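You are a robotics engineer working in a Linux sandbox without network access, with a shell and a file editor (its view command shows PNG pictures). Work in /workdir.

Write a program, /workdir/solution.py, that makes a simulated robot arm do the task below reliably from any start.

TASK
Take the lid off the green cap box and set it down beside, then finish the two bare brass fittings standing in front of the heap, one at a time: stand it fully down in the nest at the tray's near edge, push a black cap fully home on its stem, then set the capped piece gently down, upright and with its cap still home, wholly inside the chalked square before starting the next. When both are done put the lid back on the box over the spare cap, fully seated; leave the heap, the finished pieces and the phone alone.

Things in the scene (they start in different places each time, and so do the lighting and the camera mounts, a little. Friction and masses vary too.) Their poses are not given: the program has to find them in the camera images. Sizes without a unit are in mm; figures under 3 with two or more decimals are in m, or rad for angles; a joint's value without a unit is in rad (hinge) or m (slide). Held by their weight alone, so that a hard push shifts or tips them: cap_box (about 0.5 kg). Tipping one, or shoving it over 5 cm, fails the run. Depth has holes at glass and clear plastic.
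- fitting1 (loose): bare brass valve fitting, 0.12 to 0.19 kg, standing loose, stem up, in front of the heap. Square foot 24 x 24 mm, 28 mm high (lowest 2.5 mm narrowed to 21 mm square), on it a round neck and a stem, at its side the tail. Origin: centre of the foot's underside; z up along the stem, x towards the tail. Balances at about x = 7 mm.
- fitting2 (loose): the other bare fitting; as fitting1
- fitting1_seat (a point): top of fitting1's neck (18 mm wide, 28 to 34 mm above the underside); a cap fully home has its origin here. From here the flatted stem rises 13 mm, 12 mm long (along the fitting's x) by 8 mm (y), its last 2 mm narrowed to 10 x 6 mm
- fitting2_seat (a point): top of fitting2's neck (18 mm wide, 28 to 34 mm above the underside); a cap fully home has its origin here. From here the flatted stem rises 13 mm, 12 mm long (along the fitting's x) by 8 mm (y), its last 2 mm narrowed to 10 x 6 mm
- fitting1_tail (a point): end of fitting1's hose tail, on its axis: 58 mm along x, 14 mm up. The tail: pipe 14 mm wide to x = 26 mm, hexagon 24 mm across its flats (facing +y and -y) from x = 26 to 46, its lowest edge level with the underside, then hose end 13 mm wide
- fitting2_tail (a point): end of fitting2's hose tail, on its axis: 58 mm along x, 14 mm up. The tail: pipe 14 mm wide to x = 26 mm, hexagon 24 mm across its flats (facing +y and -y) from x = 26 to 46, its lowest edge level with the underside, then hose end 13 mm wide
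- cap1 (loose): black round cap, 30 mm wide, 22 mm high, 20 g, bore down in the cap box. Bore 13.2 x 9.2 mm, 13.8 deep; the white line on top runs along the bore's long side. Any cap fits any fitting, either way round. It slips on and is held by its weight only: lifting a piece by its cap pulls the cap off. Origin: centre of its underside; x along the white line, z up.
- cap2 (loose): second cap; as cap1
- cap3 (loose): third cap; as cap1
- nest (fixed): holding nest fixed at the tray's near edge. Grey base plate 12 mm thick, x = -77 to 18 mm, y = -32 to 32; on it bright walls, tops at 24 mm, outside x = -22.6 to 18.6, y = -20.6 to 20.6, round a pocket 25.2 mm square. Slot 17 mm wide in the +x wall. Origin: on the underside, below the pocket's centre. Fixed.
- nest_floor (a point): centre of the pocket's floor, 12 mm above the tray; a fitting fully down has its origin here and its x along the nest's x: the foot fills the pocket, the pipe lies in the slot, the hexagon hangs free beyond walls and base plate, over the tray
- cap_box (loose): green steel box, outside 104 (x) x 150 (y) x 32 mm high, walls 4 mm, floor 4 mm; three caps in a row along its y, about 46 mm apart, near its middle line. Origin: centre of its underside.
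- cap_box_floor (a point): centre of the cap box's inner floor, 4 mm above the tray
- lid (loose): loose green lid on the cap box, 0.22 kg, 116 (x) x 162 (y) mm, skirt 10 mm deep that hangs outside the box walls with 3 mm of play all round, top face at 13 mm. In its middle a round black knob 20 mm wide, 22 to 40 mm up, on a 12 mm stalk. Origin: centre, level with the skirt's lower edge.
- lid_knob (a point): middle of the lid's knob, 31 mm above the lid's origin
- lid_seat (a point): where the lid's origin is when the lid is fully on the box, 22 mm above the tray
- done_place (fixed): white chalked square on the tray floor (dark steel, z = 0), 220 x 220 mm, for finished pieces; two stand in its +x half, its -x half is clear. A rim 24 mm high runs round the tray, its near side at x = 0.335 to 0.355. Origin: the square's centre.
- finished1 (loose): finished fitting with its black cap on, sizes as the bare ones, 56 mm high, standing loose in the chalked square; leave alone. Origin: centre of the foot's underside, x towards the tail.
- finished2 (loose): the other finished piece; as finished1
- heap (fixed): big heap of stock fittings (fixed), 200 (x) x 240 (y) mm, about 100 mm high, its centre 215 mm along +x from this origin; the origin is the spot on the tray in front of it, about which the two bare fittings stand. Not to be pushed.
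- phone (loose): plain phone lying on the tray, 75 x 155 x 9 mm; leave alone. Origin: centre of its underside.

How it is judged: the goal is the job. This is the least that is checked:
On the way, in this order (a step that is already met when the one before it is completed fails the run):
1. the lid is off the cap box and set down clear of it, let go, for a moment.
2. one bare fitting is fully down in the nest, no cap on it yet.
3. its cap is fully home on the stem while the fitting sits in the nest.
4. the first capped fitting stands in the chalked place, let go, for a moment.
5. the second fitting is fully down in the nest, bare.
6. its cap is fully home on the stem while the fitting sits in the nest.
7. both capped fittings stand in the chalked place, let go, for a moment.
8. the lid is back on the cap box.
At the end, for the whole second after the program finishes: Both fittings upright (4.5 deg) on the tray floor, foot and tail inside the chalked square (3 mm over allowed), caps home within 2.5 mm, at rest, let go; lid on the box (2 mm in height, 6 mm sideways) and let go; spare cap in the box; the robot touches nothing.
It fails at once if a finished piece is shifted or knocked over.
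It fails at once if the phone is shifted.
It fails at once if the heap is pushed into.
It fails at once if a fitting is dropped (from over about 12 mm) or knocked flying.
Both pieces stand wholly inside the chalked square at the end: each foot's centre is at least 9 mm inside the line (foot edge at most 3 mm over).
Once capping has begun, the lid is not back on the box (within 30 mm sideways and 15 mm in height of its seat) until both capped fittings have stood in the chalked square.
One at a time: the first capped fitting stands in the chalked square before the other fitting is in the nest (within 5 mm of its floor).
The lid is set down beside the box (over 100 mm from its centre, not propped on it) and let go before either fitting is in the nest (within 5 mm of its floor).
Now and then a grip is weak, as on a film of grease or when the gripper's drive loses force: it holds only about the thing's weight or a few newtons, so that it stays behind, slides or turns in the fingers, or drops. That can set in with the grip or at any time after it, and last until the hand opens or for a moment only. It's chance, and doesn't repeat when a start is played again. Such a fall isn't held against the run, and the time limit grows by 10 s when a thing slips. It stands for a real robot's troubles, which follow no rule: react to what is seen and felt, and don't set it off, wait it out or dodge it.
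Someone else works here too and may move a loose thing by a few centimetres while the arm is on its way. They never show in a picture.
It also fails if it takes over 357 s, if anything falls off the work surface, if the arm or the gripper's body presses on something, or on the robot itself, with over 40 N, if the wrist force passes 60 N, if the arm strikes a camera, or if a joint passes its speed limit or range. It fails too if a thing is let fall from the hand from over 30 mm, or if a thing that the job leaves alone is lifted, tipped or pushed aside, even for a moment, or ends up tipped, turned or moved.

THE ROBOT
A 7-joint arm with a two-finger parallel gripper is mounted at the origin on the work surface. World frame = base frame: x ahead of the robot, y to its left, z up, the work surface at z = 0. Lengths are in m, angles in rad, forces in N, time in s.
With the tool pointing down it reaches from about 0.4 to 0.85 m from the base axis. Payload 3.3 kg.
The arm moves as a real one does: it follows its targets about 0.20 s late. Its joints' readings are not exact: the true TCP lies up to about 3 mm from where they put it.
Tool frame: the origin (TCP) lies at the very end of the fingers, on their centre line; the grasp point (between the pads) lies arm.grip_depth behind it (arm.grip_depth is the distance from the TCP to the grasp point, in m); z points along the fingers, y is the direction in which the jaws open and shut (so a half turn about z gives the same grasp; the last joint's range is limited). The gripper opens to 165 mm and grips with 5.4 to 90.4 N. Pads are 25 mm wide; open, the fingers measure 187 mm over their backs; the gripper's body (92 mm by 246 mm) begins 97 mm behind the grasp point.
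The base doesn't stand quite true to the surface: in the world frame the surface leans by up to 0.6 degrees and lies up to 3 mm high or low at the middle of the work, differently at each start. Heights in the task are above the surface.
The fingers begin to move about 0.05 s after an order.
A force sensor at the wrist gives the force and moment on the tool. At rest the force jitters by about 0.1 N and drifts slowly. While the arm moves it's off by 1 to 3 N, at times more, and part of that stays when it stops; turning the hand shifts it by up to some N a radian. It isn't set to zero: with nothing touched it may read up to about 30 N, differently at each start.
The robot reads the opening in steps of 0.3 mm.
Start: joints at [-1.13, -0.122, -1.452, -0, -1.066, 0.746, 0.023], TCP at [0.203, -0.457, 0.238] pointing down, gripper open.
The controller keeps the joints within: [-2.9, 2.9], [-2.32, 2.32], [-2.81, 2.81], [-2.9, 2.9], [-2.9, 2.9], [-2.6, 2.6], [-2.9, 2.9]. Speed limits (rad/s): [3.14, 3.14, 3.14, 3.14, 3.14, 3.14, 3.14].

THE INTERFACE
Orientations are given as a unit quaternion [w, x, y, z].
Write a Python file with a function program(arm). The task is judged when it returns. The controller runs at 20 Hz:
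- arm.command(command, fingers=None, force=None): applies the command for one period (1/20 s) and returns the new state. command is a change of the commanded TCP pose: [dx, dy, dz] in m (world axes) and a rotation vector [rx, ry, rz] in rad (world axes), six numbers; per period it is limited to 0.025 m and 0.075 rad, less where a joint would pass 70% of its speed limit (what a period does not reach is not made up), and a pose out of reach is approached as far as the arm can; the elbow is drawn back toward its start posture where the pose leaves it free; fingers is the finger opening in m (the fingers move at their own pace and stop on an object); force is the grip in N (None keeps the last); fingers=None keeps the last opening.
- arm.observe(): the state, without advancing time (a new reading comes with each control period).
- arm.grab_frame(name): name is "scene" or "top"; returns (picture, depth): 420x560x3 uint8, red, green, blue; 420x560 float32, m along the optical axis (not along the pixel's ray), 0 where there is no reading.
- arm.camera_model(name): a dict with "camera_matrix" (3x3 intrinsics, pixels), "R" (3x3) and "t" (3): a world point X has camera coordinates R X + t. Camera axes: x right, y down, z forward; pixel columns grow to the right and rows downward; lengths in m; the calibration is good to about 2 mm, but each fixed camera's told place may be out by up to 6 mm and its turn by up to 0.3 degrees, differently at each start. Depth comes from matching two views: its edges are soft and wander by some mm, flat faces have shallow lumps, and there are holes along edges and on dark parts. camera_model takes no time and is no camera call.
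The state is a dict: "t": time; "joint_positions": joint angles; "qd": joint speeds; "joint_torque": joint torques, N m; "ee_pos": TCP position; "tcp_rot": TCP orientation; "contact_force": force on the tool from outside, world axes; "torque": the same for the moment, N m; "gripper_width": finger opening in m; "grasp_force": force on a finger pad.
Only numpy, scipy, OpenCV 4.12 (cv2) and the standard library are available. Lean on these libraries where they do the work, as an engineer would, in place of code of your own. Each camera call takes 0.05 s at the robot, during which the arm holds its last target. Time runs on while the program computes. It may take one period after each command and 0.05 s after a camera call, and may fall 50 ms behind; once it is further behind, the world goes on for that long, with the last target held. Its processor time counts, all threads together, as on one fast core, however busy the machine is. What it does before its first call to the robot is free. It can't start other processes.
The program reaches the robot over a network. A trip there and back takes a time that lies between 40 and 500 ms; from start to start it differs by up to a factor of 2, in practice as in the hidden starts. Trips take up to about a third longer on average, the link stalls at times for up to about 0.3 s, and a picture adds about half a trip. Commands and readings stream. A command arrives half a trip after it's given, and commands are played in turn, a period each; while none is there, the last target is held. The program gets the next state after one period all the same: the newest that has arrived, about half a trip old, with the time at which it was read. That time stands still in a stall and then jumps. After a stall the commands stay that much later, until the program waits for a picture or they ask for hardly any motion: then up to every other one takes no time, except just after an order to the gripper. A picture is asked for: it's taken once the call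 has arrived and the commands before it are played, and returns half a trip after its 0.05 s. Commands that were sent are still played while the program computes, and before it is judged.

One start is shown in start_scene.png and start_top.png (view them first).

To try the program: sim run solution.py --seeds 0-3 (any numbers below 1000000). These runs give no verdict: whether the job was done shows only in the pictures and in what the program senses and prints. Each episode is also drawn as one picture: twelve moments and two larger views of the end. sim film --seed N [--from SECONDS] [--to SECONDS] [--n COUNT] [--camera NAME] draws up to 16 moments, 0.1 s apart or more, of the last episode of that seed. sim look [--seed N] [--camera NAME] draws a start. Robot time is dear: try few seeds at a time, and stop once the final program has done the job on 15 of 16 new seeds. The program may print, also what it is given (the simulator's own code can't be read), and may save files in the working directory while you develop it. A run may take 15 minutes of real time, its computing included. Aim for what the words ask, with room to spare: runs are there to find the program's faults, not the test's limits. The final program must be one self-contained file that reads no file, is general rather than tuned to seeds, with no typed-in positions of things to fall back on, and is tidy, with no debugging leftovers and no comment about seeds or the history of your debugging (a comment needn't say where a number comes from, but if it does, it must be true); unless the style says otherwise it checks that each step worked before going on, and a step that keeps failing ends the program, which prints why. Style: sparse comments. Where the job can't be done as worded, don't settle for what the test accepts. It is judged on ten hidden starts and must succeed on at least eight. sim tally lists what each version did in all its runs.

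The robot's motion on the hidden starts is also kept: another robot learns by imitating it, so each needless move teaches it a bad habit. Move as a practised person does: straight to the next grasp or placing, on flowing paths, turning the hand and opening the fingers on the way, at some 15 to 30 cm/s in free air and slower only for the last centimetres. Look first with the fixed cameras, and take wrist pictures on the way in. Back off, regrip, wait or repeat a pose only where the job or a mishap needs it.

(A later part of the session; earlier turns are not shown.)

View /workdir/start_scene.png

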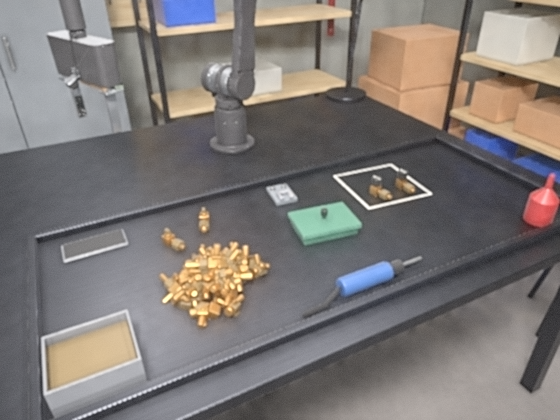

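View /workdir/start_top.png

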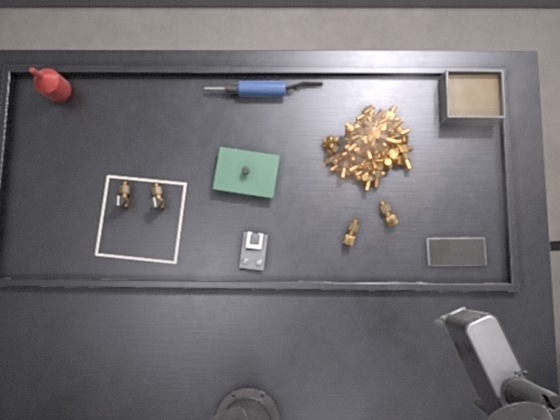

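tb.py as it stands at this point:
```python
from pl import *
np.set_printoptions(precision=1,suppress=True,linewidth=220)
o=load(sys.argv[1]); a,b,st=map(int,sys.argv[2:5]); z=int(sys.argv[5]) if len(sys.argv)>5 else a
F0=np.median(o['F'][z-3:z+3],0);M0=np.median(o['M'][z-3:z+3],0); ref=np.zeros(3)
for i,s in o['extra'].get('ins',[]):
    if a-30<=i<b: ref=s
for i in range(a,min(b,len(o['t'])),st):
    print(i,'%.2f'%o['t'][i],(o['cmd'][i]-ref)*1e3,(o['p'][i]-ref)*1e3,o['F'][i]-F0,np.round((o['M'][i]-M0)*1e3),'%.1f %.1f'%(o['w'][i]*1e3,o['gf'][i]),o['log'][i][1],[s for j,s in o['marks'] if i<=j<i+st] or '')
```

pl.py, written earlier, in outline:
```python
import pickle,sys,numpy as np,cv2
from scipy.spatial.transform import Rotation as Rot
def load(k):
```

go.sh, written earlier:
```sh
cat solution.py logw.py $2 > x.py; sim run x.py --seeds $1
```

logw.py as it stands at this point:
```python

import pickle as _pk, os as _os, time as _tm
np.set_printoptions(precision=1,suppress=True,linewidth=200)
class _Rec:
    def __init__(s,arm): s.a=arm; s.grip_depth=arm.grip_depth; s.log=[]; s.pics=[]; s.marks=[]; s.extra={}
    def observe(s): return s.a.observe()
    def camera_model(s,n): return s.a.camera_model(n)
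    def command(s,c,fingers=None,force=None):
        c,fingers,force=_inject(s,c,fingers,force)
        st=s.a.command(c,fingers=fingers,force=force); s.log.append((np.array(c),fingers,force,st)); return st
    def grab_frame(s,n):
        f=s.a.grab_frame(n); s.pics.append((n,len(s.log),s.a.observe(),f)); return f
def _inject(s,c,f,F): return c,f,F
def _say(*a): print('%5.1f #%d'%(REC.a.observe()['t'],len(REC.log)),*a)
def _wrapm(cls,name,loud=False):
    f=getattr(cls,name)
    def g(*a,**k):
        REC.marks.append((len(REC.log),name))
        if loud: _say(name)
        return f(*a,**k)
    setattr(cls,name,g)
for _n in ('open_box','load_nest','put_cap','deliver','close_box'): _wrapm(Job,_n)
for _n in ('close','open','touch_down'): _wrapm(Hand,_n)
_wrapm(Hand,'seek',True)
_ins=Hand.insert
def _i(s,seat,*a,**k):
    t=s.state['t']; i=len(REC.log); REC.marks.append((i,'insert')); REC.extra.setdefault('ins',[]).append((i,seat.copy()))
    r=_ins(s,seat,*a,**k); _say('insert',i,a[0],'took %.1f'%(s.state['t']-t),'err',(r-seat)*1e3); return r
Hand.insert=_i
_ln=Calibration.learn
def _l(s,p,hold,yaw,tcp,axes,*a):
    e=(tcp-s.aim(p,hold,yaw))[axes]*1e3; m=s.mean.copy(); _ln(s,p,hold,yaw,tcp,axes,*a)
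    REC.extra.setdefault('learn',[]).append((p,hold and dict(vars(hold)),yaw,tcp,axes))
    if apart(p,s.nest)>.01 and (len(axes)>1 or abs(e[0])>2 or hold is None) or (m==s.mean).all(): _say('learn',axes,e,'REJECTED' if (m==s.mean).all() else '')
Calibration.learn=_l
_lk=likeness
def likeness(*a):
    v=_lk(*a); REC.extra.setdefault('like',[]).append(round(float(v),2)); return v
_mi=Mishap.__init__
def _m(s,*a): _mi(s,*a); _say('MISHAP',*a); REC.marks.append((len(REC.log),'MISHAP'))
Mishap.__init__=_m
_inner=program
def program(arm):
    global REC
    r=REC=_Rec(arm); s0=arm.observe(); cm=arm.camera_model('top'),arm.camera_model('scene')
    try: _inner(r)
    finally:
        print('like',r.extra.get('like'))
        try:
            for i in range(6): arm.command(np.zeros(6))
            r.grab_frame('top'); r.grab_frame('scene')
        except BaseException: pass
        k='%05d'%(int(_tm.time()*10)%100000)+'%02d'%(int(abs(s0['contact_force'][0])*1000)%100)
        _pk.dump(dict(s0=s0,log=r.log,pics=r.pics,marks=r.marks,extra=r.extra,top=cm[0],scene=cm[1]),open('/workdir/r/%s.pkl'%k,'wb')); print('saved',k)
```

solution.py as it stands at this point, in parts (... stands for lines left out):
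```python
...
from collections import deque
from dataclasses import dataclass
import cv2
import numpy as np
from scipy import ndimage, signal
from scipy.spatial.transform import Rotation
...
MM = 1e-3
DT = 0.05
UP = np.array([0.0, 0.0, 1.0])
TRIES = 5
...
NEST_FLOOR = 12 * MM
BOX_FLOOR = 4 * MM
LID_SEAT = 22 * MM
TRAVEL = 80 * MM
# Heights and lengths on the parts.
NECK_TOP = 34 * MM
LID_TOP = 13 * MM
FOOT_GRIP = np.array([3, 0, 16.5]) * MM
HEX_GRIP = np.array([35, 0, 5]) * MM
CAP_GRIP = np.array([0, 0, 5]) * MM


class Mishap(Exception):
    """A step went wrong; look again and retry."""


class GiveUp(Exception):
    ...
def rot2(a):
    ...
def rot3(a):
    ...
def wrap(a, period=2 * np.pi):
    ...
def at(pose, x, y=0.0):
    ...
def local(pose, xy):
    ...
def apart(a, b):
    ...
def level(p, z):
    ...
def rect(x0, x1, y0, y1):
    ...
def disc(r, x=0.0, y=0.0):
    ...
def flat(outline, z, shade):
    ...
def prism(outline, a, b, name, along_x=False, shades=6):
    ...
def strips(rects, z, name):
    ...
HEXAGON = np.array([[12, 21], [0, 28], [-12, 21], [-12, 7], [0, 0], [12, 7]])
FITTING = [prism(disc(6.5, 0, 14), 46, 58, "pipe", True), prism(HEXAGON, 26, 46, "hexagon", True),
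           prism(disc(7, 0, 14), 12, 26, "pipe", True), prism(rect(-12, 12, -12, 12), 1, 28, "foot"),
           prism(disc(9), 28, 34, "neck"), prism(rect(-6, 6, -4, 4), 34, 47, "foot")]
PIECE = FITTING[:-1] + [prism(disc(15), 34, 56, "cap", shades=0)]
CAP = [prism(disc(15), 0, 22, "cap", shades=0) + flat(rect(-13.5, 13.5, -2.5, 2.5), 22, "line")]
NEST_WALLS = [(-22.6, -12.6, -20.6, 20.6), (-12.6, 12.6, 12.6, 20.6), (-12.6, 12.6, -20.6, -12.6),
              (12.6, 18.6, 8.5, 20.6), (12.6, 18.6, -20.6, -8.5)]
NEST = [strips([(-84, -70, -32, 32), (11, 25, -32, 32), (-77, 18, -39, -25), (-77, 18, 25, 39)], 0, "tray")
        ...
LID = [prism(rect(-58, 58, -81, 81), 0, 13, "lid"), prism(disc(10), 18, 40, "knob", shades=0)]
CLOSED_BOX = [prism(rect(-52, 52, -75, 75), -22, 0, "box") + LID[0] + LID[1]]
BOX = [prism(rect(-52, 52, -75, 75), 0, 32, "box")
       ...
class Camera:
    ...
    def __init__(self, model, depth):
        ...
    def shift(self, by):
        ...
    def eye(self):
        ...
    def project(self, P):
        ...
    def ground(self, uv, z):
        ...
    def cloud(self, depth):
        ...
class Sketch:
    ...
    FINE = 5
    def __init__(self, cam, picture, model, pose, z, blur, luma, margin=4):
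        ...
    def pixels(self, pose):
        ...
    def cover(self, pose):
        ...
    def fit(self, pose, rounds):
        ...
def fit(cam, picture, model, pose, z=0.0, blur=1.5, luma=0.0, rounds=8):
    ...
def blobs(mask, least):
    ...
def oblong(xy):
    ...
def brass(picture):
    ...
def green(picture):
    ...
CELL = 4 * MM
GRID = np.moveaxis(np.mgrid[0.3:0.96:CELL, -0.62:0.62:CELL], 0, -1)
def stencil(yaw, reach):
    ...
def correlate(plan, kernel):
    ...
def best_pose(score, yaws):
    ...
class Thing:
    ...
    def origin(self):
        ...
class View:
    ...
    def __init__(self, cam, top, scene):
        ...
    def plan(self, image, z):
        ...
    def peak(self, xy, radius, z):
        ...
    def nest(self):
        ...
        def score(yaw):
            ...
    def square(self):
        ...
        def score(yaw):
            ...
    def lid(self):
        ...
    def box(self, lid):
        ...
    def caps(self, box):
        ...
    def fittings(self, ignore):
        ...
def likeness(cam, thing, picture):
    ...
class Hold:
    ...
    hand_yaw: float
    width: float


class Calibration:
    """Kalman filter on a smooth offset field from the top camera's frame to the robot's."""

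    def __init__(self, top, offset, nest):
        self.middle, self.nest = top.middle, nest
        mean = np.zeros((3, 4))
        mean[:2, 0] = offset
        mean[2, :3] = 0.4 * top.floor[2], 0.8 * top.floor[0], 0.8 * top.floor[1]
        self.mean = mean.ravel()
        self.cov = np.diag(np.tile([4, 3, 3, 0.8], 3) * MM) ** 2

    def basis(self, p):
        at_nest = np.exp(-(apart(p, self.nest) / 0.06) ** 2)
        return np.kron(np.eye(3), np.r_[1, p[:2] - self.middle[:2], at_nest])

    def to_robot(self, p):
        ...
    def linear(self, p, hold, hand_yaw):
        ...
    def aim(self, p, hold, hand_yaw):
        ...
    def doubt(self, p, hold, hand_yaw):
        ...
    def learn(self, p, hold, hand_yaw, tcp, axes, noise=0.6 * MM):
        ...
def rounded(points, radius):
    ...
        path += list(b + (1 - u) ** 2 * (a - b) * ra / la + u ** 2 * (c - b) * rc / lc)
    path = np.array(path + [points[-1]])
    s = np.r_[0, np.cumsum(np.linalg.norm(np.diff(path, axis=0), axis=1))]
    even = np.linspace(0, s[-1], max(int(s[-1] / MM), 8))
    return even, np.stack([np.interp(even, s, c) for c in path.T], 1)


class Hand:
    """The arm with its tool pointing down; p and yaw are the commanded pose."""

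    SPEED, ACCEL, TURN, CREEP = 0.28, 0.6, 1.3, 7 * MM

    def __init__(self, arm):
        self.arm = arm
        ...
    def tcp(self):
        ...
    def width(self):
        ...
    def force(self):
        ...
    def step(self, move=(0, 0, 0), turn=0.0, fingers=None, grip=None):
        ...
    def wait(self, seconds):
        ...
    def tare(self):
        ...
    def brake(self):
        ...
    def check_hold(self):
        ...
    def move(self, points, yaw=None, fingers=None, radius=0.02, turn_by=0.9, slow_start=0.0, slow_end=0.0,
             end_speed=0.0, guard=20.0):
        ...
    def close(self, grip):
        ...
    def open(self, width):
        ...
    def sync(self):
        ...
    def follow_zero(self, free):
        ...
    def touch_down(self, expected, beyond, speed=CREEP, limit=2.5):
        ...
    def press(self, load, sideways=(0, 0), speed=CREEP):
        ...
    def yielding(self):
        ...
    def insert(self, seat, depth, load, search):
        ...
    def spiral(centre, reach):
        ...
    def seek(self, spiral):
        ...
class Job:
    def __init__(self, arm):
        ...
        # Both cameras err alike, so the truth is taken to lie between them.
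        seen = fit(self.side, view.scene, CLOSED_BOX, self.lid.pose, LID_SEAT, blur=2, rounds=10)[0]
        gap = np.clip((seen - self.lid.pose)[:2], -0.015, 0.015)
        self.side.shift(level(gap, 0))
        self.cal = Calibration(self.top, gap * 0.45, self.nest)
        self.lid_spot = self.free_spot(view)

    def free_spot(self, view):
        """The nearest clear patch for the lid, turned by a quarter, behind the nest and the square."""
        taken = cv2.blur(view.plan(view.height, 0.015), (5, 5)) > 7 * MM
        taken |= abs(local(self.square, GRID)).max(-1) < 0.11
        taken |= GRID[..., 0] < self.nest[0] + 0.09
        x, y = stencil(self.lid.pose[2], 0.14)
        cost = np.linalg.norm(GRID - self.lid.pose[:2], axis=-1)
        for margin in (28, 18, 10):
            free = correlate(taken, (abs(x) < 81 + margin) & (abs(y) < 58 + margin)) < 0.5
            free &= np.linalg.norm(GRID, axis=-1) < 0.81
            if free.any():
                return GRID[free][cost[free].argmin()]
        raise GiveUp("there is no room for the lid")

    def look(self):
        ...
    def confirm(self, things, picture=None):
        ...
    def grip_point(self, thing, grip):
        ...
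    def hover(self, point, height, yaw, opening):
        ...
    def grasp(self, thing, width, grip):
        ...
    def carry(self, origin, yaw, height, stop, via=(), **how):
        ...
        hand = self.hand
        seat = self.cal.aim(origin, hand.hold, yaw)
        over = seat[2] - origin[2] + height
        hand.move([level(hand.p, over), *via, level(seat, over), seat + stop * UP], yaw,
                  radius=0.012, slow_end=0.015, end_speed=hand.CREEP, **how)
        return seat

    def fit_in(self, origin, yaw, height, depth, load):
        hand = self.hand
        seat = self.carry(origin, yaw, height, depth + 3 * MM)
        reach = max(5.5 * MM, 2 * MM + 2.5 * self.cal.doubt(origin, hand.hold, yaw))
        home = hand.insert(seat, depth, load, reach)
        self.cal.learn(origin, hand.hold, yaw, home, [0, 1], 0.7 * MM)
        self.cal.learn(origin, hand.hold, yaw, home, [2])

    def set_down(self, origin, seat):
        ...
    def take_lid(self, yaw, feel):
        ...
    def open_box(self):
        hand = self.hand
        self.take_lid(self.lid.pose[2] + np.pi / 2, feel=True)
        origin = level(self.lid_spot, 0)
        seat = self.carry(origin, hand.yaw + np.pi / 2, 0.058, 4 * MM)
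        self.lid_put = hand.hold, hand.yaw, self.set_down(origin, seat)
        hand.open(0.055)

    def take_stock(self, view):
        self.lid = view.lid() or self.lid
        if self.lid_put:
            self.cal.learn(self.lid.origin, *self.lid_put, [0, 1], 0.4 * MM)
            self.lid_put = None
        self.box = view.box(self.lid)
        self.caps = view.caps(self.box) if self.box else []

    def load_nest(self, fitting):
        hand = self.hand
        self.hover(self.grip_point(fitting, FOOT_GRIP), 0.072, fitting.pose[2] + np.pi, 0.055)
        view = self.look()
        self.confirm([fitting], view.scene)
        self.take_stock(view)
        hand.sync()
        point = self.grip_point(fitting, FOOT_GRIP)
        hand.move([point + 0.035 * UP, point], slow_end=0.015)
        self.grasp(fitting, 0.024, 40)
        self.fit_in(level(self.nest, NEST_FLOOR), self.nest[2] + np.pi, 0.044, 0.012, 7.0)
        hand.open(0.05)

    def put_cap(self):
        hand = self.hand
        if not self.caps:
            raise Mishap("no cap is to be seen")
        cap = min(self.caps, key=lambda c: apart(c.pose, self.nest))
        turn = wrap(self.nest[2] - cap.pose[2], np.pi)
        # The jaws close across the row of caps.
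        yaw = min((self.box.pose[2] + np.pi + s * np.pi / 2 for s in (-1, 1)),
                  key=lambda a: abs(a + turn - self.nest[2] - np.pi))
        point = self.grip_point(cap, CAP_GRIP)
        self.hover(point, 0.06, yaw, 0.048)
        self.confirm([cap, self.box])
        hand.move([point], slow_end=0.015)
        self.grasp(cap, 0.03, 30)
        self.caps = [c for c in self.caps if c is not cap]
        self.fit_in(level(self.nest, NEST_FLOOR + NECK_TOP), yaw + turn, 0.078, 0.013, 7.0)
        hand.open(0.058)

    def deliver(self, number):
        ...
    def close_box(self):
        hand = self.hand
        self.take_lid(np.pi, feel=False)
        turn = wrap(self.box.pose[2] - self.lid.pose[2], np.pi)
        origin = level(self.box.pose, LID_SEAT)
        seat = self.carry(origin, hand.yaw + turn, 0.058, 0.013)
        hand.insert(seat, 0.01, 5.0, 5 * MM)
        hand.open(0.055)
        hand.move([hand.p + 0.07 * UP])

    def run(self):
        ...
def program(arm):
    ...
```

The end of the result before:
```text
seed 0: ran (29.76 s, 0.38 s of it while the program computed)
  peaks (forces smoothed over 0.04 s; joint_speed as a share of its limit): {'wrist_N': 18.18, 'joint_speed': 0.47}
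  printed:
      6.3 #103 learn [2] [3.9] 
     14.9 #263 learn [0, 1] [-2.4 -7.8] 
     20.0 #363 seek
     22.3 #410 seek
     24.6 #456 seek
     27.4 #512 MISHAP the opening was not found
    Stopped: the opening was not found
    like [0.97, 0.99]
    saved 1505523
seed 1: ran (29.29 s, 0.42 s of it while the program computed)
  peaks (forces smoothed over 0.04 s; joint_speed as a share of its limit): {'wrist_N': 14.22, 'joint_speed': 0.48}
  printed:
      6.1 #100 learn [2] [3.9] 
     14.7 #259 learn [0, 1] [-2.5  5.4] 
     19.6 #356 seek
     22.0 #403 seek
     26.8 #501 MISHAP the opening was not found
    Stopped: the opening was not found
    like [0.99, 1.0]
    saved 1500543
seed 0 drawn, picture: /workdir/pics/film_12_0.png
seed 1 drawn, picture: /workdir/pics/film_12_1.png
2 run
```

```bash
cd /workdir; python3 tb.py 1505523 100 130 2 90;  python3 tb.py 1505523 165 215 2 172; python3 tb.py 1505523 280 420 3 340; python3 pl.py 1500543; cat > sheet.py <<'E'
from pl import *
o=load(sys.argv[1]); P=o['pics']; x0,y0,x1,y1=eval(sys.argv[3]) if len(sys.argv)>3 else (100,90,440,300); f=float(sys.argv[4]) if len(sys.argv)>4 else 1.8
idx=eval(sys.argv[2]); print([(i,p[0],p[1]) for i,p in enumerate(P)])
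T=[cv2.resize(P[i][3][0][y0:y1,x0:x1],None,fx=f,fy=f,interpolation=cv2.INTER_CUBIC) for i in idx]
while len(T)%3: T.append(T[0]*0)
cv2.imwrite('v2.png',np.vstack([np.hstack(T[i:i+3]) for i in range(0,len(T),3)])[...,::-1])
E
python3 sheet.py 1505523 "[0,3,-1]"
```

View /workdir/v2.png

```text
100 6.22 [658.9  30.1  34.8] [658.8  28.3  40.6] [-0.2  0.1  1.8] [ 36. -21.  -3.] 55.0 0.9 None 
102 6.32 [658.9  30.1  34.1] [658.8  28.3  40.6] [-1.3  0.2  5.9] [ 44. 296.  10.] 55.0 3.1 None 
104 6.42 [658.9  30.1  35.4] [658.8  28.3  40.6] [-2.1  0.2  8.7] [ 35. 510.  -9.] 55.0 4.6 None 
106 6.53 [658.9  30.1  40. ] [658.8  28.3  40.6] [-2.7  0.2 11.2] [ 47. 703.  -6.] 55.0 5.8 None 
108 6.59 [658.9  30.1  43. ] [658.8  28.3  40.5] [-3.   0.4 12.7] [ 46. 821.   3.] 55.0 6.5 None 
110 6.69 [658.9  30.1  43.4] [658.8  28.3  40.5] [-3.1  0.3 13.1] [ 49. 855.   1.] 55.0 6.7 0.0 ['close']
112 6.81 [658.9  30.1  43.4] [658.8  28.3  40.5] [-2.7  0.2 12.3] [ 48. 739.   0.] 55.0 6.3 0.0 
114 6.92 [658.9  30.1  43.4] [658.8  28.3  40.6] [-0.2  0.3  2.2] [28. -9. -8.] 55.0 1.2 0.0 
116 7.03 [658.9  30.1  43.4] [658.4  28.3  40.9] [-0.  -0.1 -0.5] [-3. 18. -2.] 38.6 0.0 0.0 
118 7.12 [658.9  30.1  43.4] [656.8  28.2  41.8] [-0.7  0.4 -1.1] [ 10.  58. -14.] 19.1 40.0 0.0 
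120 7.21 [658.9  30.1  43.6] [656.9  28.2  42.2] [-0.3  0.5 -2.4] [ 12.   5. -12.] 19.1 40.0 None 
122 7.33 [658.9  30.1  46.8] [657.6  28.3  43.4] [ 0.3  0.2 -2.5] [ -9. -15.   2.] 19.1 40.0 None 
124 7.42 [658.9  30.1  55.3] [658.2  28.3  44.4] [-0.5  0.1 -2.4] [-4.  7.  6.] 19.1 40.0 None 
126 7.53 [659.1  30.5  64.7] [658.2  28.3  45.3] [ 0.   0.2 -2.8] [-9. 37.  4.] 19.1 40.0 None 
128 7.60 [660.9  34.2  70.6] [658.2  28.3  46.4] [ 0.1  0.3 -3.4] [ 9. 20.  0.] 19.1 40.0 None 
165 9.45 [745.6 216.1  33.7] [743.2 208.8  74.3] [0.  0.8 2. ] [ 86. -26.   8.] 19.1 40.0 None 
167 9.57 [745.6 216.1  29.3] [744.1 212.7  64.4] [-0.   0.1  0.3] [28. 40.  1.] 19.1 40.0 None 
169 9.65 [745.6 216.1  26.2] [744.8 213.6  57.8] [ 0.6 -1.1  1.3] [4. 9. 9.] 19.1 40.0 None 
171 9.74 [745.6 216.1  23.8] [746.2 214.2  48.5] [-0.1 -0.2 -0. ] [  5.  -2. -14.] 19.1 40.0 None 
173 9.87 [745.6 216.1  22.4] [746.2 214.2  38.5] [-0.7 -0.2 -0.1] [ -4. -11.  -4.] 19.1 40.0 None ['touch_down']
175 9.97 [745.6 216.1  21.7] [745.3 214.   33.3] [-1.6  0.  -0.4] [-23.  14.   2.] 19.1 40.0 None 
177 10.07 [745.6 216.1  21. ] [744.9 213.9  29.5] [-0.5  0.6  0.1] [18. 11.  3.] 19.1 40.0 None 
179 10.18 [745.6 216.1  20.3] [745.  214.1  27.1] [-0.2  0.5  0.4] [  9. -15.   7.] 19.1 40.0 None 
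181 10.27 [745.6 216.1  19.6] [745.2 214.2  25.7] [-0.6 -0.2  0.1] [ 2. -6. -5.] 19.1 40.0 None 
183 10.36 [745.6 216.1  18.9] [745.3 214.3  24.8] [-0.2 -0.6  0.5] [-13.   1. -12.] 19.1 40.0 None 
185 10.47 [745.6 216.1  18.2] [745.4 214.3  23.7] [-0.   0.   0.6] [11. -3. -1.] 19.1 40.0 None 
187 10.57 [745.6 216.1  17.5] [745.4 214.3  22.9] [-0.4 -0.1  0.7] [  6. -15.  -2.] 19.1 40.0 None 
189 10.68 [745.6 216.1  16.8] [745.4 214.3  22.2] [-0.1 -0.2  1. ] [ 6. -9. 11.] 19.1 40.0 None 
191 10.77 [745.6 216.1  16.1] [745.4 214.3  21.5] [-0.6 -0.2  0.9] [ 1. 13. -6.] 19.1 40.0 None 
193 10.88 [745.6 216.1  15.4] [745.4 214.3  20.9] [-0.5  0.1  2.2] [-22. -10.  -6.] 19.1 40.0 None 
195 10.95 [745.6 216.1  14.7] [745.4 214.3  20.9] [-1.1 -0.   4.4] [-47. 165.  -9.] 19.1 40.0 None ['open']
197 11.06 [745.9 216.5  17.3] [745.8 214.4  20.8] [-1.3 -0.2  7.2] [-88. 266. -10.] 19.1 40.0 None 
199 11.18 [746.1 216.7  18.6] [746.1 214.4  20.8] [-2.5 -0.4 10. ] [-122.  419.   -0.] 19.1 40.0 None 
201 11.27 [746.1 216.7  18.6] [746.3 214.5  20.8] [-2.4 -0.5 10.8] [-137.  463.   -2.] 19.1 40.0 0.055 
203 11.35 [746.1 216.7  18.6] [746.3 214.5  20.8] [-2.4 -0.7 10.6] [-180.  423.   -9.] 19.1 40.0 0.055 
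205 11.47 [746.1 216.7  18.6] [746.3 214.5  20.8] [-1.6 -0.8  9.1] [-193.  248.   -9.] 19.1 40.0 0.055 
207 11.57 [746.1 216.7  18.9] [746.1 214.1  20. ] [-1.6  0.8  4. ] [ 89. 137.  13.] 35.3 0.0 0.055 ['load_nest']
209 11.68 [746.1 216.7  22.2] [746.4 212.8  20. ] [-0.6 -1.5  5.8] [-123.   53.    2.] 52.0 1.6 0.055 
211 11.78 [746.1 216.7  31.1] [746.6 211.9  20.1] [-0.3 -1.7  3.7] [-185.   14.   -1.] 54.7 0.4 0.055 
213 11.88 [746.1 216.7  45. ] [746.5 213.   20.1] [-0.4 -0.5  2. ] [-5. -2.  1.] 55.0 0.0 0.055 
280 15.90 [  11.8 -206.9  -15. ] [  11.2 -208.1    0.9] [-0.4 -0.2  0.8] [ 22. 127.  49.] 55.0 0.0 None 
283 16.01 [  11.8 -206.9  -16.1] [  11.4 -208.3   -4.5] [-1.2 -0.3  2. ] [ 12. 129.  60.] 55.0 0.0 None ['close']
286 16.18 [  11.8 -206.9  -16.1] [  11.7 -208.5  -10. ] [-0.7 -0.8  1.5] [  8. 114.  50.] 55.0 0.0 0.0 
289 16.33 [  11.8 -206.9  -16.1] [  11.7 -208.5  -12.4] [-0.9 -0.5  1.6] [ 10. 129.  50.] 49.3 0.0 0.0 
292 16.50 [  11.8 -206.9  -16.1] [  11.8 -208.7  -13.1] [-1.  -0.5  2.8] [ -1. 226.  63.] 23.6 40.0 0.0 
295 16.65 [  11.8 -206.9  -14.9] [  11.8 -208.7  -13.1] [-1.3 -0.3  4.3] [ 61. 294.  47.] 23.6 40.0 None 
298 16.78 [  11.8 -206.9   -4.2] [  11.9 -208.7  -13.1] [-1.5 -0.2  5.3] [105. 333.  56.] 23.6 40.0 None 
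301 16.92 [  11.8 -206.8   13.6] [  11.9 -208.7  -13.1] [-1.4 -0.   5.7] [125. 334.  67.] 23.6 40.0 None 
304 17.08 [  11.5 -202.    23.5] [  11.8 -208.6  -12.6] [ 0.8 -1.4 -0.8] [-60. -37.  58.] 23.6 40.0 None 
307 17.24 [  10.4 -183.    28.2] [   9.2 -207.4    0.6] [-1.  -1.2 -0.2] [ 17. 129.  63.] 23.6 40.0 None 
310 17.38 [   8.6 -150.4   28.9] [  12.2 -208.7   14.9] [-0.8 -1.2 -0.7] [-20. 111.  57.] 23.6 40.0 None 
313 17.55 [   6.2 -109.9   28.9] [  10.8 -199.4   27.3] [-0.6  0.8 -1. ] [ 57. 110.  63.] 23.6 40.0 None 
316 17.69 [  3.9 -69.1  28.9] [  11.6 -178.4   32.5] [-2.5 -0.8  0.3] [-66. 105.  56.] 23.6 40.0 None 
319 17.85 [  1.9 -34.1  28.8] [   9.9 -142.2   33.7] [ 0.7  0.5 -0.5] [-12.  84.  44.] 23.6 40.0 None 
322 17.98 [  0.6 -11.8  26.7] [   8.3 -109.5   34. ] [-1.8  1.3  1.1] [-21.  70.   7.] 23.6 40.0 None 
325 18.15 [ 0.  -1.7 22.2] [  4.7 -62.1  34.1] [-2.5  2.4 -1. ] [307.  13.  18.] 23.6 40.0 None 
328 18.30 [-0.1  0.9 17.2] [  2.9 -32.2  33.2] [0.9 0.6 0.7] [90. 14. -5.] 23.6 40.0 None 
331 18.38 [-0.1  1.  13.5] [  2.1 -21.4  32. ] [0.6 1.5 1.9] [99. 12. -3.] 23.6 40.0 None 
334 18.59 [-0.1  1.  11.7] [-0.3 -5.  25.2] [-1.3  0.9  0.4] [48. 36. -2.] 23.6 40.0 None ['insert']
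337 18.74 [-0.1  1.  10.7] [-0.1 -2.1 20.8] [-0.6 -0.1  0.6] [20. 18. -2.] 23.6 40.0 None 
340 18.90 [-0.1  1.   9.7] [-0.2 -1.4 17. ] [ 0.1 -0.1 -0.2] [-1.  0. 14.] 23.6 40.0 None 
343 19.03 [-0.1  1.   8.6] [-0.3 -1.2 14.9] [-0.2 -0.2 -0. ] [-14.  -8.  -7.] 23.6 40.0 None 
346 19.18 [-0.1  1.   7.6] [-0.3 -1.  13.4] [-0.5 -0.1  0.3] [-9. 19. -8.] 23.6 40.0 None 
349 19.35 [-0.1  1.   6.5] [-0.3 -0.9 12. ] [-0.4 -0.2 -0.6] [-17.  14. -10.] 23.6 40.0 None 
352 19.50 [-0.2  1.   5.9] [-0.1 -0.8 11.8] [-1.6  0.   7.4] [-42. 391.  -6.] 23.6 40.0 None 
355 19.65 [-0.2  1.   6.2] [ 0.1 -0.8 11.8] [-2.3  0.4 12.5] [-31. 638.  -8.] 23.6 40.0 None 
358 19.80 [-0.3  1.1  7.1] [ 0.4 -0.8 11.7] [-3.   0.5 16.1] [-50. 806. -12.] 23.6 40.0 None 
361 19.95 [-0.5  1.1  8.2] [ 0.6 -0.9 11.7] [-3.1  0.2 16.5] [-64. 835. -29.] 23.6 40.0 None ['seek']
364 20.10 [1.  0.6 9.2] [ 0.6 -0.8 11.7] [-3.1  0.1 16.5] [-89. 830. -16.] 23.6 40.0 None 
367 20.25 [ 1.4  1.7 10.3] [ 0.6 -0.8 11.7] [-3.   0.1 16.4] [-90. 839. -15.] 23.6 40.0 None 
370 20.40 [ 0.3  2.2 11.3] [ 0.5 -0.8 11.8] [-1.8 -0.2 12.3] [-128.  484.  -12.] 23.6 40.0 None 
373 20.52 [-0.9  2.  12.4] [ 0.5 -0.8 11.8] [-1.1 -0.4  8.6] [-121.  324.    8.] 23.6 40.0 None 
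376 20.68 [-1.8  1.1 12.9] [ 0.5 -0.8 11.8] [-0.  -0.4  7. ] [-131.   73.    4.] 23.6 40.0 None 
379 20.85 [-2.1 -0.  12.7] [ 0.3 -0.7 12.3] [ 0.1 -0.3  0.3] [-18. -18.  -3.] 23.6 40.0 None 
382 20.99 [-1.9 -1.2 11.6] [-1.1  0.1 13.8] [-0.4 -0.5  0.1] [-27.   4.   9.] 23.6 40.0 None 
385 21.14 [-1.1 -2.2 10.6] [-1.9  0.1 15. ] [-0.2  0.4  0.3] [-5. -3. -5.] 23.6 40.0 None 
388 21.30 [-0.  -2.7  9.6] [-2.  -1.4 15.1] [-0.5  0.8 -0.1] [18.  7. -0.] 23.6 40.0 None 
391 21.44 [ 1.2 -2.8  8.6] [-2.2 -2.8 14.7] [-0.7  0.4  0.4] [ 7. 35. -7.] 23.6 40.0 None 
394 21.60 [ 2.3 -2.4  7.6] [-1.  -3.9 13.6] [ 0.   0.4 -0.1] [-5. -0. -4.] 23.6 40.0 None 
397 21.73 [-1.2 -2.9  6.9] [-0.5 -4.3 11.9] [-0.1  0.1  0.3] [ 10.  15. -16.] 23.6 40.0 None 
400 21.88 [-1.2 -2.8  7.1] [ 0.6 -4.4 11.8] [-2.1  0.2 12.8] [-12. 542. -30.] 23.6 40.0 None 
403 22.03 [-1.3 -2.8  7.8] [ 0.5 -4.4 11.8] [-1.9  1.4 13.3] [251. 498. -15.] 23.6 40.0 None 
406 22.15 [-1.4 -2.7  8.7] [ 0.5 -4.4 11.8] [-1.8  1.4 12.9] [263. 444. -24.] 23.6 40.0 None 
409 22.31 [-1.4 -2.6  9.6] [ 0.5 -4.4 11.8] [-1.1  1.3 10.3] [221. 268. -23.] 23.6 40.0 None ['seek']
412 22.50 [ 0.8 -1.6 10.6] [ 0.5 -4.4 11.8] [-0.6  1.2  8.6] [217. 159. -10.] 23.6 40.0 None 
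415 22.63 [ 3.1 -0.6 11.2] [ 0.5 -4.4 11.9] [-0.5  1.   6.5] [209. 106. -24.] 23.6 40.0 None 
418 22.79 [ 3.9  0.6 11.2] [ 0.5 -4.4 11.9] [0.  0.9 4.1] [139.  -4.  -7.] 23.6 40.0 None 
[(0, 'top', 0), (1, 'scene', 0), (2, 'scene', 60), (3, 'top', 263), (4, 'scene', 263), (5, 'top', 512), (6, 'scene', 512)]
```

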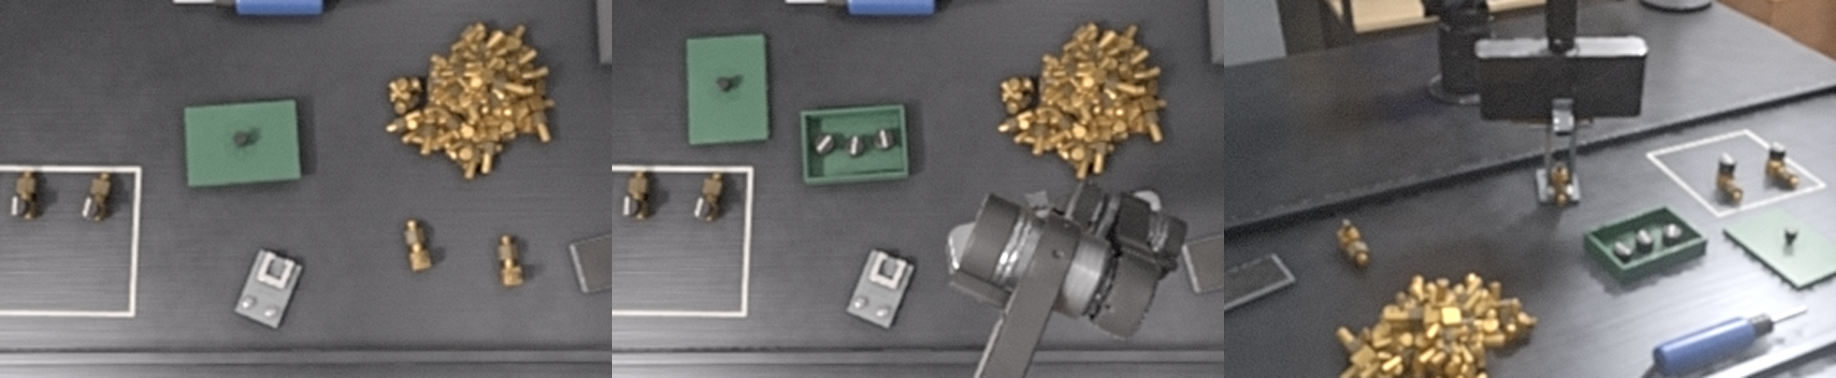

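```bash
cd /workdir; cat > e3.py <<'E'
def _run(s):
    hand,lid=s.hand,s.lid
    top=s.grip_point(lid,LID_TOP*UP); s.hover(top,top[2]+.048,lid.pose[2]+np.pi/2,.03); hand.sync()
    hand.move([top+9*MM*UP],end_speed=hand.CREEP,slow_end=.015); t=hand.touch_down(top[2],.01,limit=2)
    d=lid.pose[:2]-s.top.middle[:2]
    print('Z',(t[2]-.035)*1e3,'top',(s.top.floor@np.r_[d,1])*1e3,'scene',(s.side.floor@np.r_[d,1])*1e3,'prior',(top[2]-.035)*1e3, 'nest',s.nest*[1e3,1e3,57.3],'sq',s.square*[1e3,1e3,57.3],'spot',s.lid_spot*1e3)
Job.run=_run
E
sh go.sh 2-7 e3.py | grep -E "Z |Stop|Error|saved"
```

```text
    Z 2.6449365806456013 top 4.748386880718202 scene -1.8201759782559364 prior 2.0079778135561264 nest [462.2 -16.6 -18.2] sq [512. 316.  -3.] spot [728. 192.]
    saved 1665543
    Z 1.2368132641994016 top 3.012509460095541 scene -5.823822950163842 prior 1.2970011989075838 nest [448.8 -27.3   3.8] sq [ 504. -308.   -3.] spot [ 736. -200.]
    saved 1661542
    Z 4.7761180264340934 top 1.5217028156572543 scene 3.819223114628771 prior 0.45288798699401334 nest [479.2   0.3 -19.6] sq [ 516. -296.    3.] spot [ 744. -196.]
    saved 1668874
    Z 2.043043369387508 top 0.36659788133119203 scene -0.4103883191243912 prior 0.05436761020657932 nest [477.   28.4  -9.7] sq [508. 320.  -6.] spot [716. 156.]
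    saved 1664326
    Z 4.29124287797171 top 4.394743099755762 scene 3.4564112974121715 prior 1.5833273705003204 nest [463.8 -16.8  -5.1] sq [492. 316.  -3.] spot [708. 184.]
    saved 1706329
    Z 5.1833939128291675 top -1.7456633868320766 scene 3.9406925458957693 prior -0.4211086714202422 nest [468.5  34.5 -12.1] sq [ 520. -304.    6.] spot [ 728. -152.]
    saved 1708965
```

```bash
cd /workdir; python3 - <<'E'
s=open('solution.py').read()
s=s.replace("""FOOT_GRIP = np.array([3, 0, 16.5]) * MM
HEX_GRIP = np.array([35, 0, 5]) * MM
CAP_GRIP = np.array([0, 0, 5]) * MM
""","""FOOT_GRIP = np.array([3, 0, 17]) * MM
HEX_GRIP = np.array([35, 0, 6]) * MM
CAP_GRIP = np.array([0, 0, 6]) * MM
KNOB_GRIP = np.array([0, 0, 20]) * MM
# The arm.
SAG = 3 * MM  # the TCP hangs this much below its reading
SENSOR = 0.25  # height of the wrist sensor above the TCP
""")
s=s.replace("""    def __init__(self, top, offset, nest):
        self.middle, self.nest = top.middle, nest
        mean = np.zeros((3, 4))
        mean[:2, 0] = offset
        mean[2, :3] = 0.4 * top.floor[2], 0.8 * top.floor[0], 0.8 * top.floor[1]
        self.mean = mean.ravel()
        self.cov = np.diag(np.tile([4, 3, 3, 0.8], 3) * MM) ** 2
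""","""    def __init__(self, top, side, gap, nest):
        self.middle, self.nest = top.middle, nest
        # Both cameras err alike, so the truth is first taken to lie between them.
        floor = top.floor + side.floor
        self.mean = np.r_[0.45 * gap[0], 0, 0, 0, 0.45 * gap[1], 0, 0, 0, SAG + 0.2 * floor[2], 0.4 * floor[:2], 0]
        self.cov = np.diag(np.r_[4, 3, 3, 0.8, 4, 3, 3, 0.8, 2, 4, 4, 0.5] * MM) ** 2
""")
a=s.index("class Hand:")
s=s[:a]+'''@dataclass(frozen=True)
class Joint:
    """Something that goes on or in: how deep, how far off it may start, and which way contact shows the error."""
    depth: float
    capture: float
    sign: int
    load: float


FOOT_IN_NEST = Joint(12 * MM, 1.9 * MM, -1, 9.0)
CAP_ON_STEM = Joint(13 * MM, 1.5 * MM, 1, 9.0)
LID_ON_BOX = Joint(10 * MM, 2.8 * MM, 1, 6.0)


class Hand:
    """The arm with its tool pointing down; p and yaw are the commanded pose."""

    SPEED, ACCEL, TURN, CREEP = 0.28, 0.6, 1.3, 6.5 * MM

    def __init__(self, arm):
        self.arm = arm
        self.state = arm.observe()
        self.p = self.tcp.copy()
        x_axis = Rotation.from_quat(np.roll(self.state["tcp_rot"], -1)).as_matrix()[:, 0]
        self.yaw = np.arctan2(x_axis[1], x_axis[0]) % (2 * np.pi)
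        self.velocity = np.zeros(3)
        self.wrenches = deque([np.r_[self.state["contact_force"], self.state["torque"]]], 8)
        self.tare()
        self.hold = None

    @property
    def tcp(self):
        return np.asarray(self.state["ee_pos"])

    @property
    def width(self):
        return self.state["gripper_width"]

    def force(self, samples=1):
        return np.median(list(self.wrenches)[-samples:], 0)[:3] - self.zero

    def tare(self):
        self.zero = np.median(self.wrenches, 0)[:3]

    def step(self, move=(0, 0, 0), turn=0.0, fingers=None, grip=None):
        self.state = self.arm.command(np.r_[move, 0, 0, turn], fingers=fingers, force=grip)
        self.p, self.yaw, self.velocity = self.p + move, self.yaw + turn, np.asarray(move) / DT
        self.wrenches.append(np.r_[self.state["contact_force"], self.state["torque"]])

    def wait(self, seconds, **order):
        for _ in range(round(seconds / DT)):
            self.step(**order)

    def nudge(self, by, seconds):
        n = round(seconds / DT)
        for share in np.diff(1 - np.cos(np.linspace(0, np.pi, n + 1))) / 2:
            self.step(by * share)

    def sync(self):
        """At rest and touching nothing, the reading shows where the target is."""
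        self.state = self.arm.observe()
        for _ in range(20):
            if abs(self.state["qd"]).max() < 0.012:
                break
            self.step()
        self.p = self.tcp.copy()

    def check_hold(self):
        if self.hold and abs(self.width - self.hold.width) > 2.5 * MM:
            v = self.velocity
            for share in np.linspace(1, 0, int(np.linalg.norm(v) / (2 * self.ACCEL * DT)) + 2)[1:]:
                self.step(v * share * DT)
            raise Mishap("it slipped from the fingers")

    def move(self, points, yaw=None, fingers=None, radius=0.02, turn_by=0.9, slow_start=0.0, slow_end=0.0,
             end_speed=0.0, guard=16.0):
        """Follows a rounded path, turning on its level part, slowly over its first and last stretch."""
        corners = [self.p]
        for p in points:
            if np.linalg.norm(p - corners[-1]) > 0.5 * MM:
                corners.append(np.asarray(p, float))
        if len(corners) == 1:
            return
        s, path = rounded(corners, radius)
        ds = s[1]
        across = np.r_[0, np.cumsum(np.linalg.norm(np.diff(path[:, :2], axis=0), axis=1))]
        u = np.minimum((across / across[-1] if across[-1] > 0.01 else s / s[-1]) / turn_by, 1)
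        yaws = self.yaw + (0.0 if yaw is None else yaw - self.yaw) * (u + u * u * (3 - 2 * u)) / 2
        bend = np.linalg.norm(np.gradient(np.gradient(path, ds, axis=0), ds, axis=0), axis=1)
        v = np.minimum(self.SPEED, np.sqrt(self.ACCEL / (bend + 1e-6)))
        v = np.minimum(v, self.TURN / (abs(np.gradient(yaws, ds)) + 1e-6))
        v[s < slow_start] = np.minimum(v[s < slow_start], 0.03)
        if slow_end:
            v = np.minimum(v, 0.02 + 0.05 * ((s[-1] - s) / slow_end) ** 1.5)
        v[0], v[-1] = 0.0, end_speed
        for i in range(1, len(s)):
            v[i] = min(v[i], np.sqrt(v[i - 1] ** 2 + 2 * self.ACCEL * ds))
        for i in range(len(s) - 2, -1, -1):
            v[i] = min(v[i], np.sqrt(v[i + 1] ** 2 + 2 * self.ACCEL * ds))
        t = np.r_[0, np.cumsum(2 * ds / (v[1:] + v[:-1]))]
        ticks = np.linspace(0, t[-1], int(np.ceil(t[-1] / DT)) + 1)
        poses = np.stack([np.interp(np.r_[ticks, t[-1]], t, c) for c in (*path.T, yaws)], 1)
        poses = ndimage.uniform_filter1d(poses, 3, 0, mode="nearest")
        if end_speed:
            poses = np.vstack([poses[:-2], poses[-1]])
        for i, pose in enumerate(poses):
            self.step(pose[:3] - self.p, pose[3] - self.yaw, fingers)
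            self.check_hold()
            # The first readings still belong to the contact that the move leaves.
            if i > 18 and np.linalg.norm(self.force(3)) > guard:
                self.step(np.clip(self.tcp - self.p, -0.02, 0.02))
                raise Mishap("the hand met something on its way")

    def close(self, grip):
        self.wait(0.15)
        start = self.width
        for _ in range(50):
            before, t = self.width, self.state["t"]
            self.step(fingers=0.0, grip=grip)
            if self.width < start - 3 * MM and self.state["t"] > t + DT / 2 and before - self.width < 0.4 * MM:
                break
        return self.width

    def open(self, width):
        self.hold = None
        self.nudge(np.clip(self.tcp - self.p, -5 * MM, 5 * MM) + 1 * MM * UP, 0.2)
        self.wait(0.1)
        self.wait(0.25, fingers=width)

    def creep(self, load, speed=CREEP, give=False):
        """One period of pressing down toward a load; with give, it yields to a sideways force."""
        f = self.force(2)
        down = speed if f[2] < 2.5 else np.clip((load - f[2]) * 0.35 * MM, -speed, speed)
        side = np.linalg.norm(f[:2])
        away = f[:2] / (side + 1e-9) * np.clip((side - 1) * 0.4 * MM, 0, 3 * MM) * give
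        self.step(np.r_[away, -down] * DT)
        self.check_hold()

    def follow_zero(self):
        if np.linalg.norm(self.force()) < 2:
            self.zero = self.zero + 0.25 * self.force()

    def touch_down(self, expected, beyond, speed=CREEP):
        """Creeps down until something bears; returns the TCP there, or None if nothing does."""
        self.tare()
        while self.tcp[2] > expected - beyond and self.p[2] > expected - beyond - 0.012:
            if self.tcp[2] > expected + 2 * MM:
                self.follow_zero()
            if self.force(2)[2] > 2.2:
                return self.tcp.copy()
            self.creep(5.0, speed)
        return None

    def push(self, seat, joint):
        """Presses the held thing toward its seat: True when home, False when it stands on the rim."""
        heights, loads, load = deque(maxlen=10), deque(maxlen=10), joint.load
        for _ in range(300):
            z = self.tcp[2] - seat[2]
            if z > joint.depth + 1 * MM:
                self.follow_zero()
            heights.append(z)
            loads.append(self.force()[2])
            if z < -3.5 * MM:
                raise Mishap("it slid in the fingers")
            if z < 2.5 * MM and self.force(3)[2] > 0.5 * joint.load and np.ptp(list(heights)[-3:]) < 0.3 * MM:
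                return True
            if len(loads) == loads.maxlen and min(loads) > 0.4 * joint.load and np.ptp(heights) < 0.2 * MM:
                if z > joint.depth + 3.5 * MM:
                    raise Mishap("it hangs too low in the fingers")
                if z > joint.depth - 3.5 * MM:
                    return False
                load = min(load + 0.2, 2 * joint.load)
            self.creep(load, give=True)
        raise Mishap("it jammed")

    def insert(self, seat, joint, doubt, tries):
        """Pushes home; from the rim it hops toward where the wrist's moment puts the opening."""
        spots = np.moveaxis(np.mgrid[-20:21, -20:21], 0, -1) * 0.5 * MM
        belief = (1 + (spots ** 2).sum(-1) / (3 * max(doubt, 1.5 * MM) ** 2)) ** -2
        self.tare()
        for _ in range(tries):
            if self.push(seat, joint):
                return self.tcp.copy()
            here, pressed = self.tcp.copy(), np.mean(self.wrenches, 0)
            self.nudge((here[2] + 3 * MM - self.p[2]) * UP, 0.3)
            self.wait(0.85)
            self.tare()
            fx, fy, fz, mx, my, _ = pressed - np.mean(self.wrenches, 0)
            contact = np.array([-my - SENSOR * fx, mx - SENSOR * fy]) / max(fz, 3.0)
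            off = spots - (here - seat)[:2]
            far = np.linalg.norm(off, axis=-1) + 1e-9
            toward = joint.sign * off @ contact / far / max(np.linalg.norm(contact), 5 * MM)
            belief = belief * np.exp(2.0 * toward) * np.where(far < joint.capture, 0.1, 1.0)
            best = ndimage.gaussian_filter(belief, joint.capture / MM, mode="constant").argmax()
            self.nudge(level(seat[:2] + spots.reshape(-1, 2)[best] - self.p[:2], 0), 0.25)
        raise Mishap("the opening was not found")


# ---------------------------------------------------------------- the job

class Job:
    def __init__(self, arm):
        self.arm, self.hand = arm, Hand(arm)
        top, scene = arm.grab_frame("top"), arm.grab_frame("scene")
        self.top = Camera(arm.camera_model("top"), top[1])
        self.side = Camera(arm.camera_model("scene"), scene[1])
        self.first = view = View(self.top, top, scene)
        self.nest, self.square, self.lid = view.nest(), view.square(), view.lid()
        if self.lid is None:
            raise GiveUp("the lid is not to be seen")
        self.box, self.caps, self.lid_put = None, [], None
        bare = [f for f in view.fittings(np.zeros_like(view.green)) if abs(local(self.square, f.pose)).max() > 0.125]
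        self.waiting = sorted(sorted(bare, key=lambda f: f.pose[0])[:2], key=lambda f: apart(f.pose, self.nest))
        if len(self.waiting) < 2:
            raise GiveUp("the two bare fittings are not to be seen")
        seen = fit(self.side, view.scene, CLOSED_BOX, self.lid.pose, LID_SEAT, blur=2, rounds=10)[0]
        gap = np.clip((seen - self.lid.pose)[:2], -0.015, 0.015)
        self.side.shift(level(gap, 0))
        self.cal = Calibration(self.top, self.side, gap, self.nest)
        self.lid_spot = self.free_spot(view)

'''+s[s.index("    def free_spot"):s.index("    def fit_in")]+'''    def fit_in(self, origin, yaw, height, joint, tries=8):
        hand = self.hand
        seat = self.carry(origin, yaw, height, joint.depth + 2.5 * MM)
        home = hand.insert(seat, joint, 1.3 * self.cal.doubt(origin, hand.hold, yaw), tries)
        self.cal.learn(origin, hand.hold, yaw, home, [0, 1], joint.capture / 3)
        self.cal.learn(origin, hand.hold, yaw, home, [2])

    def set_down(self, origin, seat):
        hand = self.hand
        tcp = hand.touch_down(seat[2], 5 * MM)
        if tcp is None or tcp[2] > seat[2] + 3.5 * MM:
            raise Mishap("it has shifted in the fingers")
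        self.cal.learn(origin, hand.hold, hand.yaw, tcp, [2])
        return tcp

    def take_lid(self, yaw):
        hand, lid = self.hand, self.lid
        point = self.grip_point(lid, KNOB_GRIP)
        self.hover(point, point[2] + 0.04, yaw, 0.055)
        self.confirm([lid])
        hand.sync()
        hand.move([point], slow_end=0.015)
        self.grasp(lid, 0.02, 40)

    def open_box(self):
        hand = self.hand
        self.take_lid(self.lid.pose[2] + np.pi / 2)
        origin = level(self.lid_spot, 0)
        seat = self.carry(origin, hand.yaw + np.pi / 2, 0.058, 3 * MM)
        self.lid_put = hand.hold, hand.yaw, self.set_down(origin, seat)
        hand.open(0.055)

'''+s[s.index("    def take_stock"):]
s=s.replace("hand.p = hand.tcp.copy()","hand.sync()")
s=s.replace("0.044, 0.012, 7.0)","0.044, FOOT_IN_NEST)").replace("0.078, 0.013, 7.0)","0.078, CAP_ON_STEM)")
s=s.replace("self.take_lid(np.pi, feel=False)","self.take_lid(np.pi)")
s=s.replace("""        origin = level(self.box.pose, LID_SEAT)
        seat = self.carry(origin, hand.yaw + turn, 0.058, 0.013)
        hand.insert(seat, 0.01, 5.0, 5 * MM)
""","""        self.fit_in(level(self.box.pose, LID_SEAT), hand.yaw + turn, 0.058, LID_ON_BOX, tries=2)
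""")
open('solution.py','w').write(s)
s=open('logw.py').read()
s=s.replace("_wrapm(Hand,'seek',True)","""_pu=Hand.push
def _p(s,seat,j):
    REC.marks.append((len(REC.log),'push')); r=_pu(s,seat,j)
    if not r: _say('  stuck',(s.tcp-seat)*1e3,s.force(5))
    return r
Hand.push=_p""").replace("i,a[0],'took","i,round(a[0].depth*1e3),'doubt %.1f'%(a[1]*1e3),'took")
open('logw.py','w').write(s)
E
sh go.sh 0-1
```

```text
seed 0: ran (61.52 s, 0.35 s of it while the program computed)
  peaks (forces smoothed over 0.04 s; joint_speed as a share of its limit): {'wrist_N': 20.47, 'joint_speed': 0.43}
  printed:
     13.6 #237 learn [0, 1] [-2.8  2.6] 
     20.0 #365 insert 310 12 doubt 1.9 took 2.8 err [-0.2 -0.7 -0.6]
     29.2 #538   stuck [ 1.5 -0.9 11.1] [-2.7  0.2 17. ]
     34.0 #635 insert 491 13 doubt 2.0 took 7.2 err [ 3.1 -0.8 -0.6]
     51.9 #977   stuck [ 0.1 -1.   8.8] [-3.8  0.6 17.9]
     55.9 #1058 insert 936 12 doubt 0.9 took 6.1 err [ 0.4  0.6 -0.2]
     59.3 #1118 MISHAP it has been moved
    Stopped: it has been moved
    like [0.98, 0.99, 0.98, 0.93, 0.99, 0.98, 0.85]
    saved 2015723
seed 1: ran (18.65 s, 0.6 s of it while the program computed)
  peaks (forces smoothed over 0.04 s; joint_speed as a share of its limit): {'wrist_N': 9.27, 'joint_speed': 0.48}
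  printed:
     13.8 #234 learn [0, 1] [-3.  -3.8] 
     16.3 #284 MISHAP it slipped from the fingers
    Stopped: it slipped from the fingers
    like [0.99, 1.0]
    saved 1883543
seed 0 drawn, picture: /workdir/pics/film_20_0.png
seed 1 drawn, picture: /workdir/pics/film_20_1.png
2 run
```

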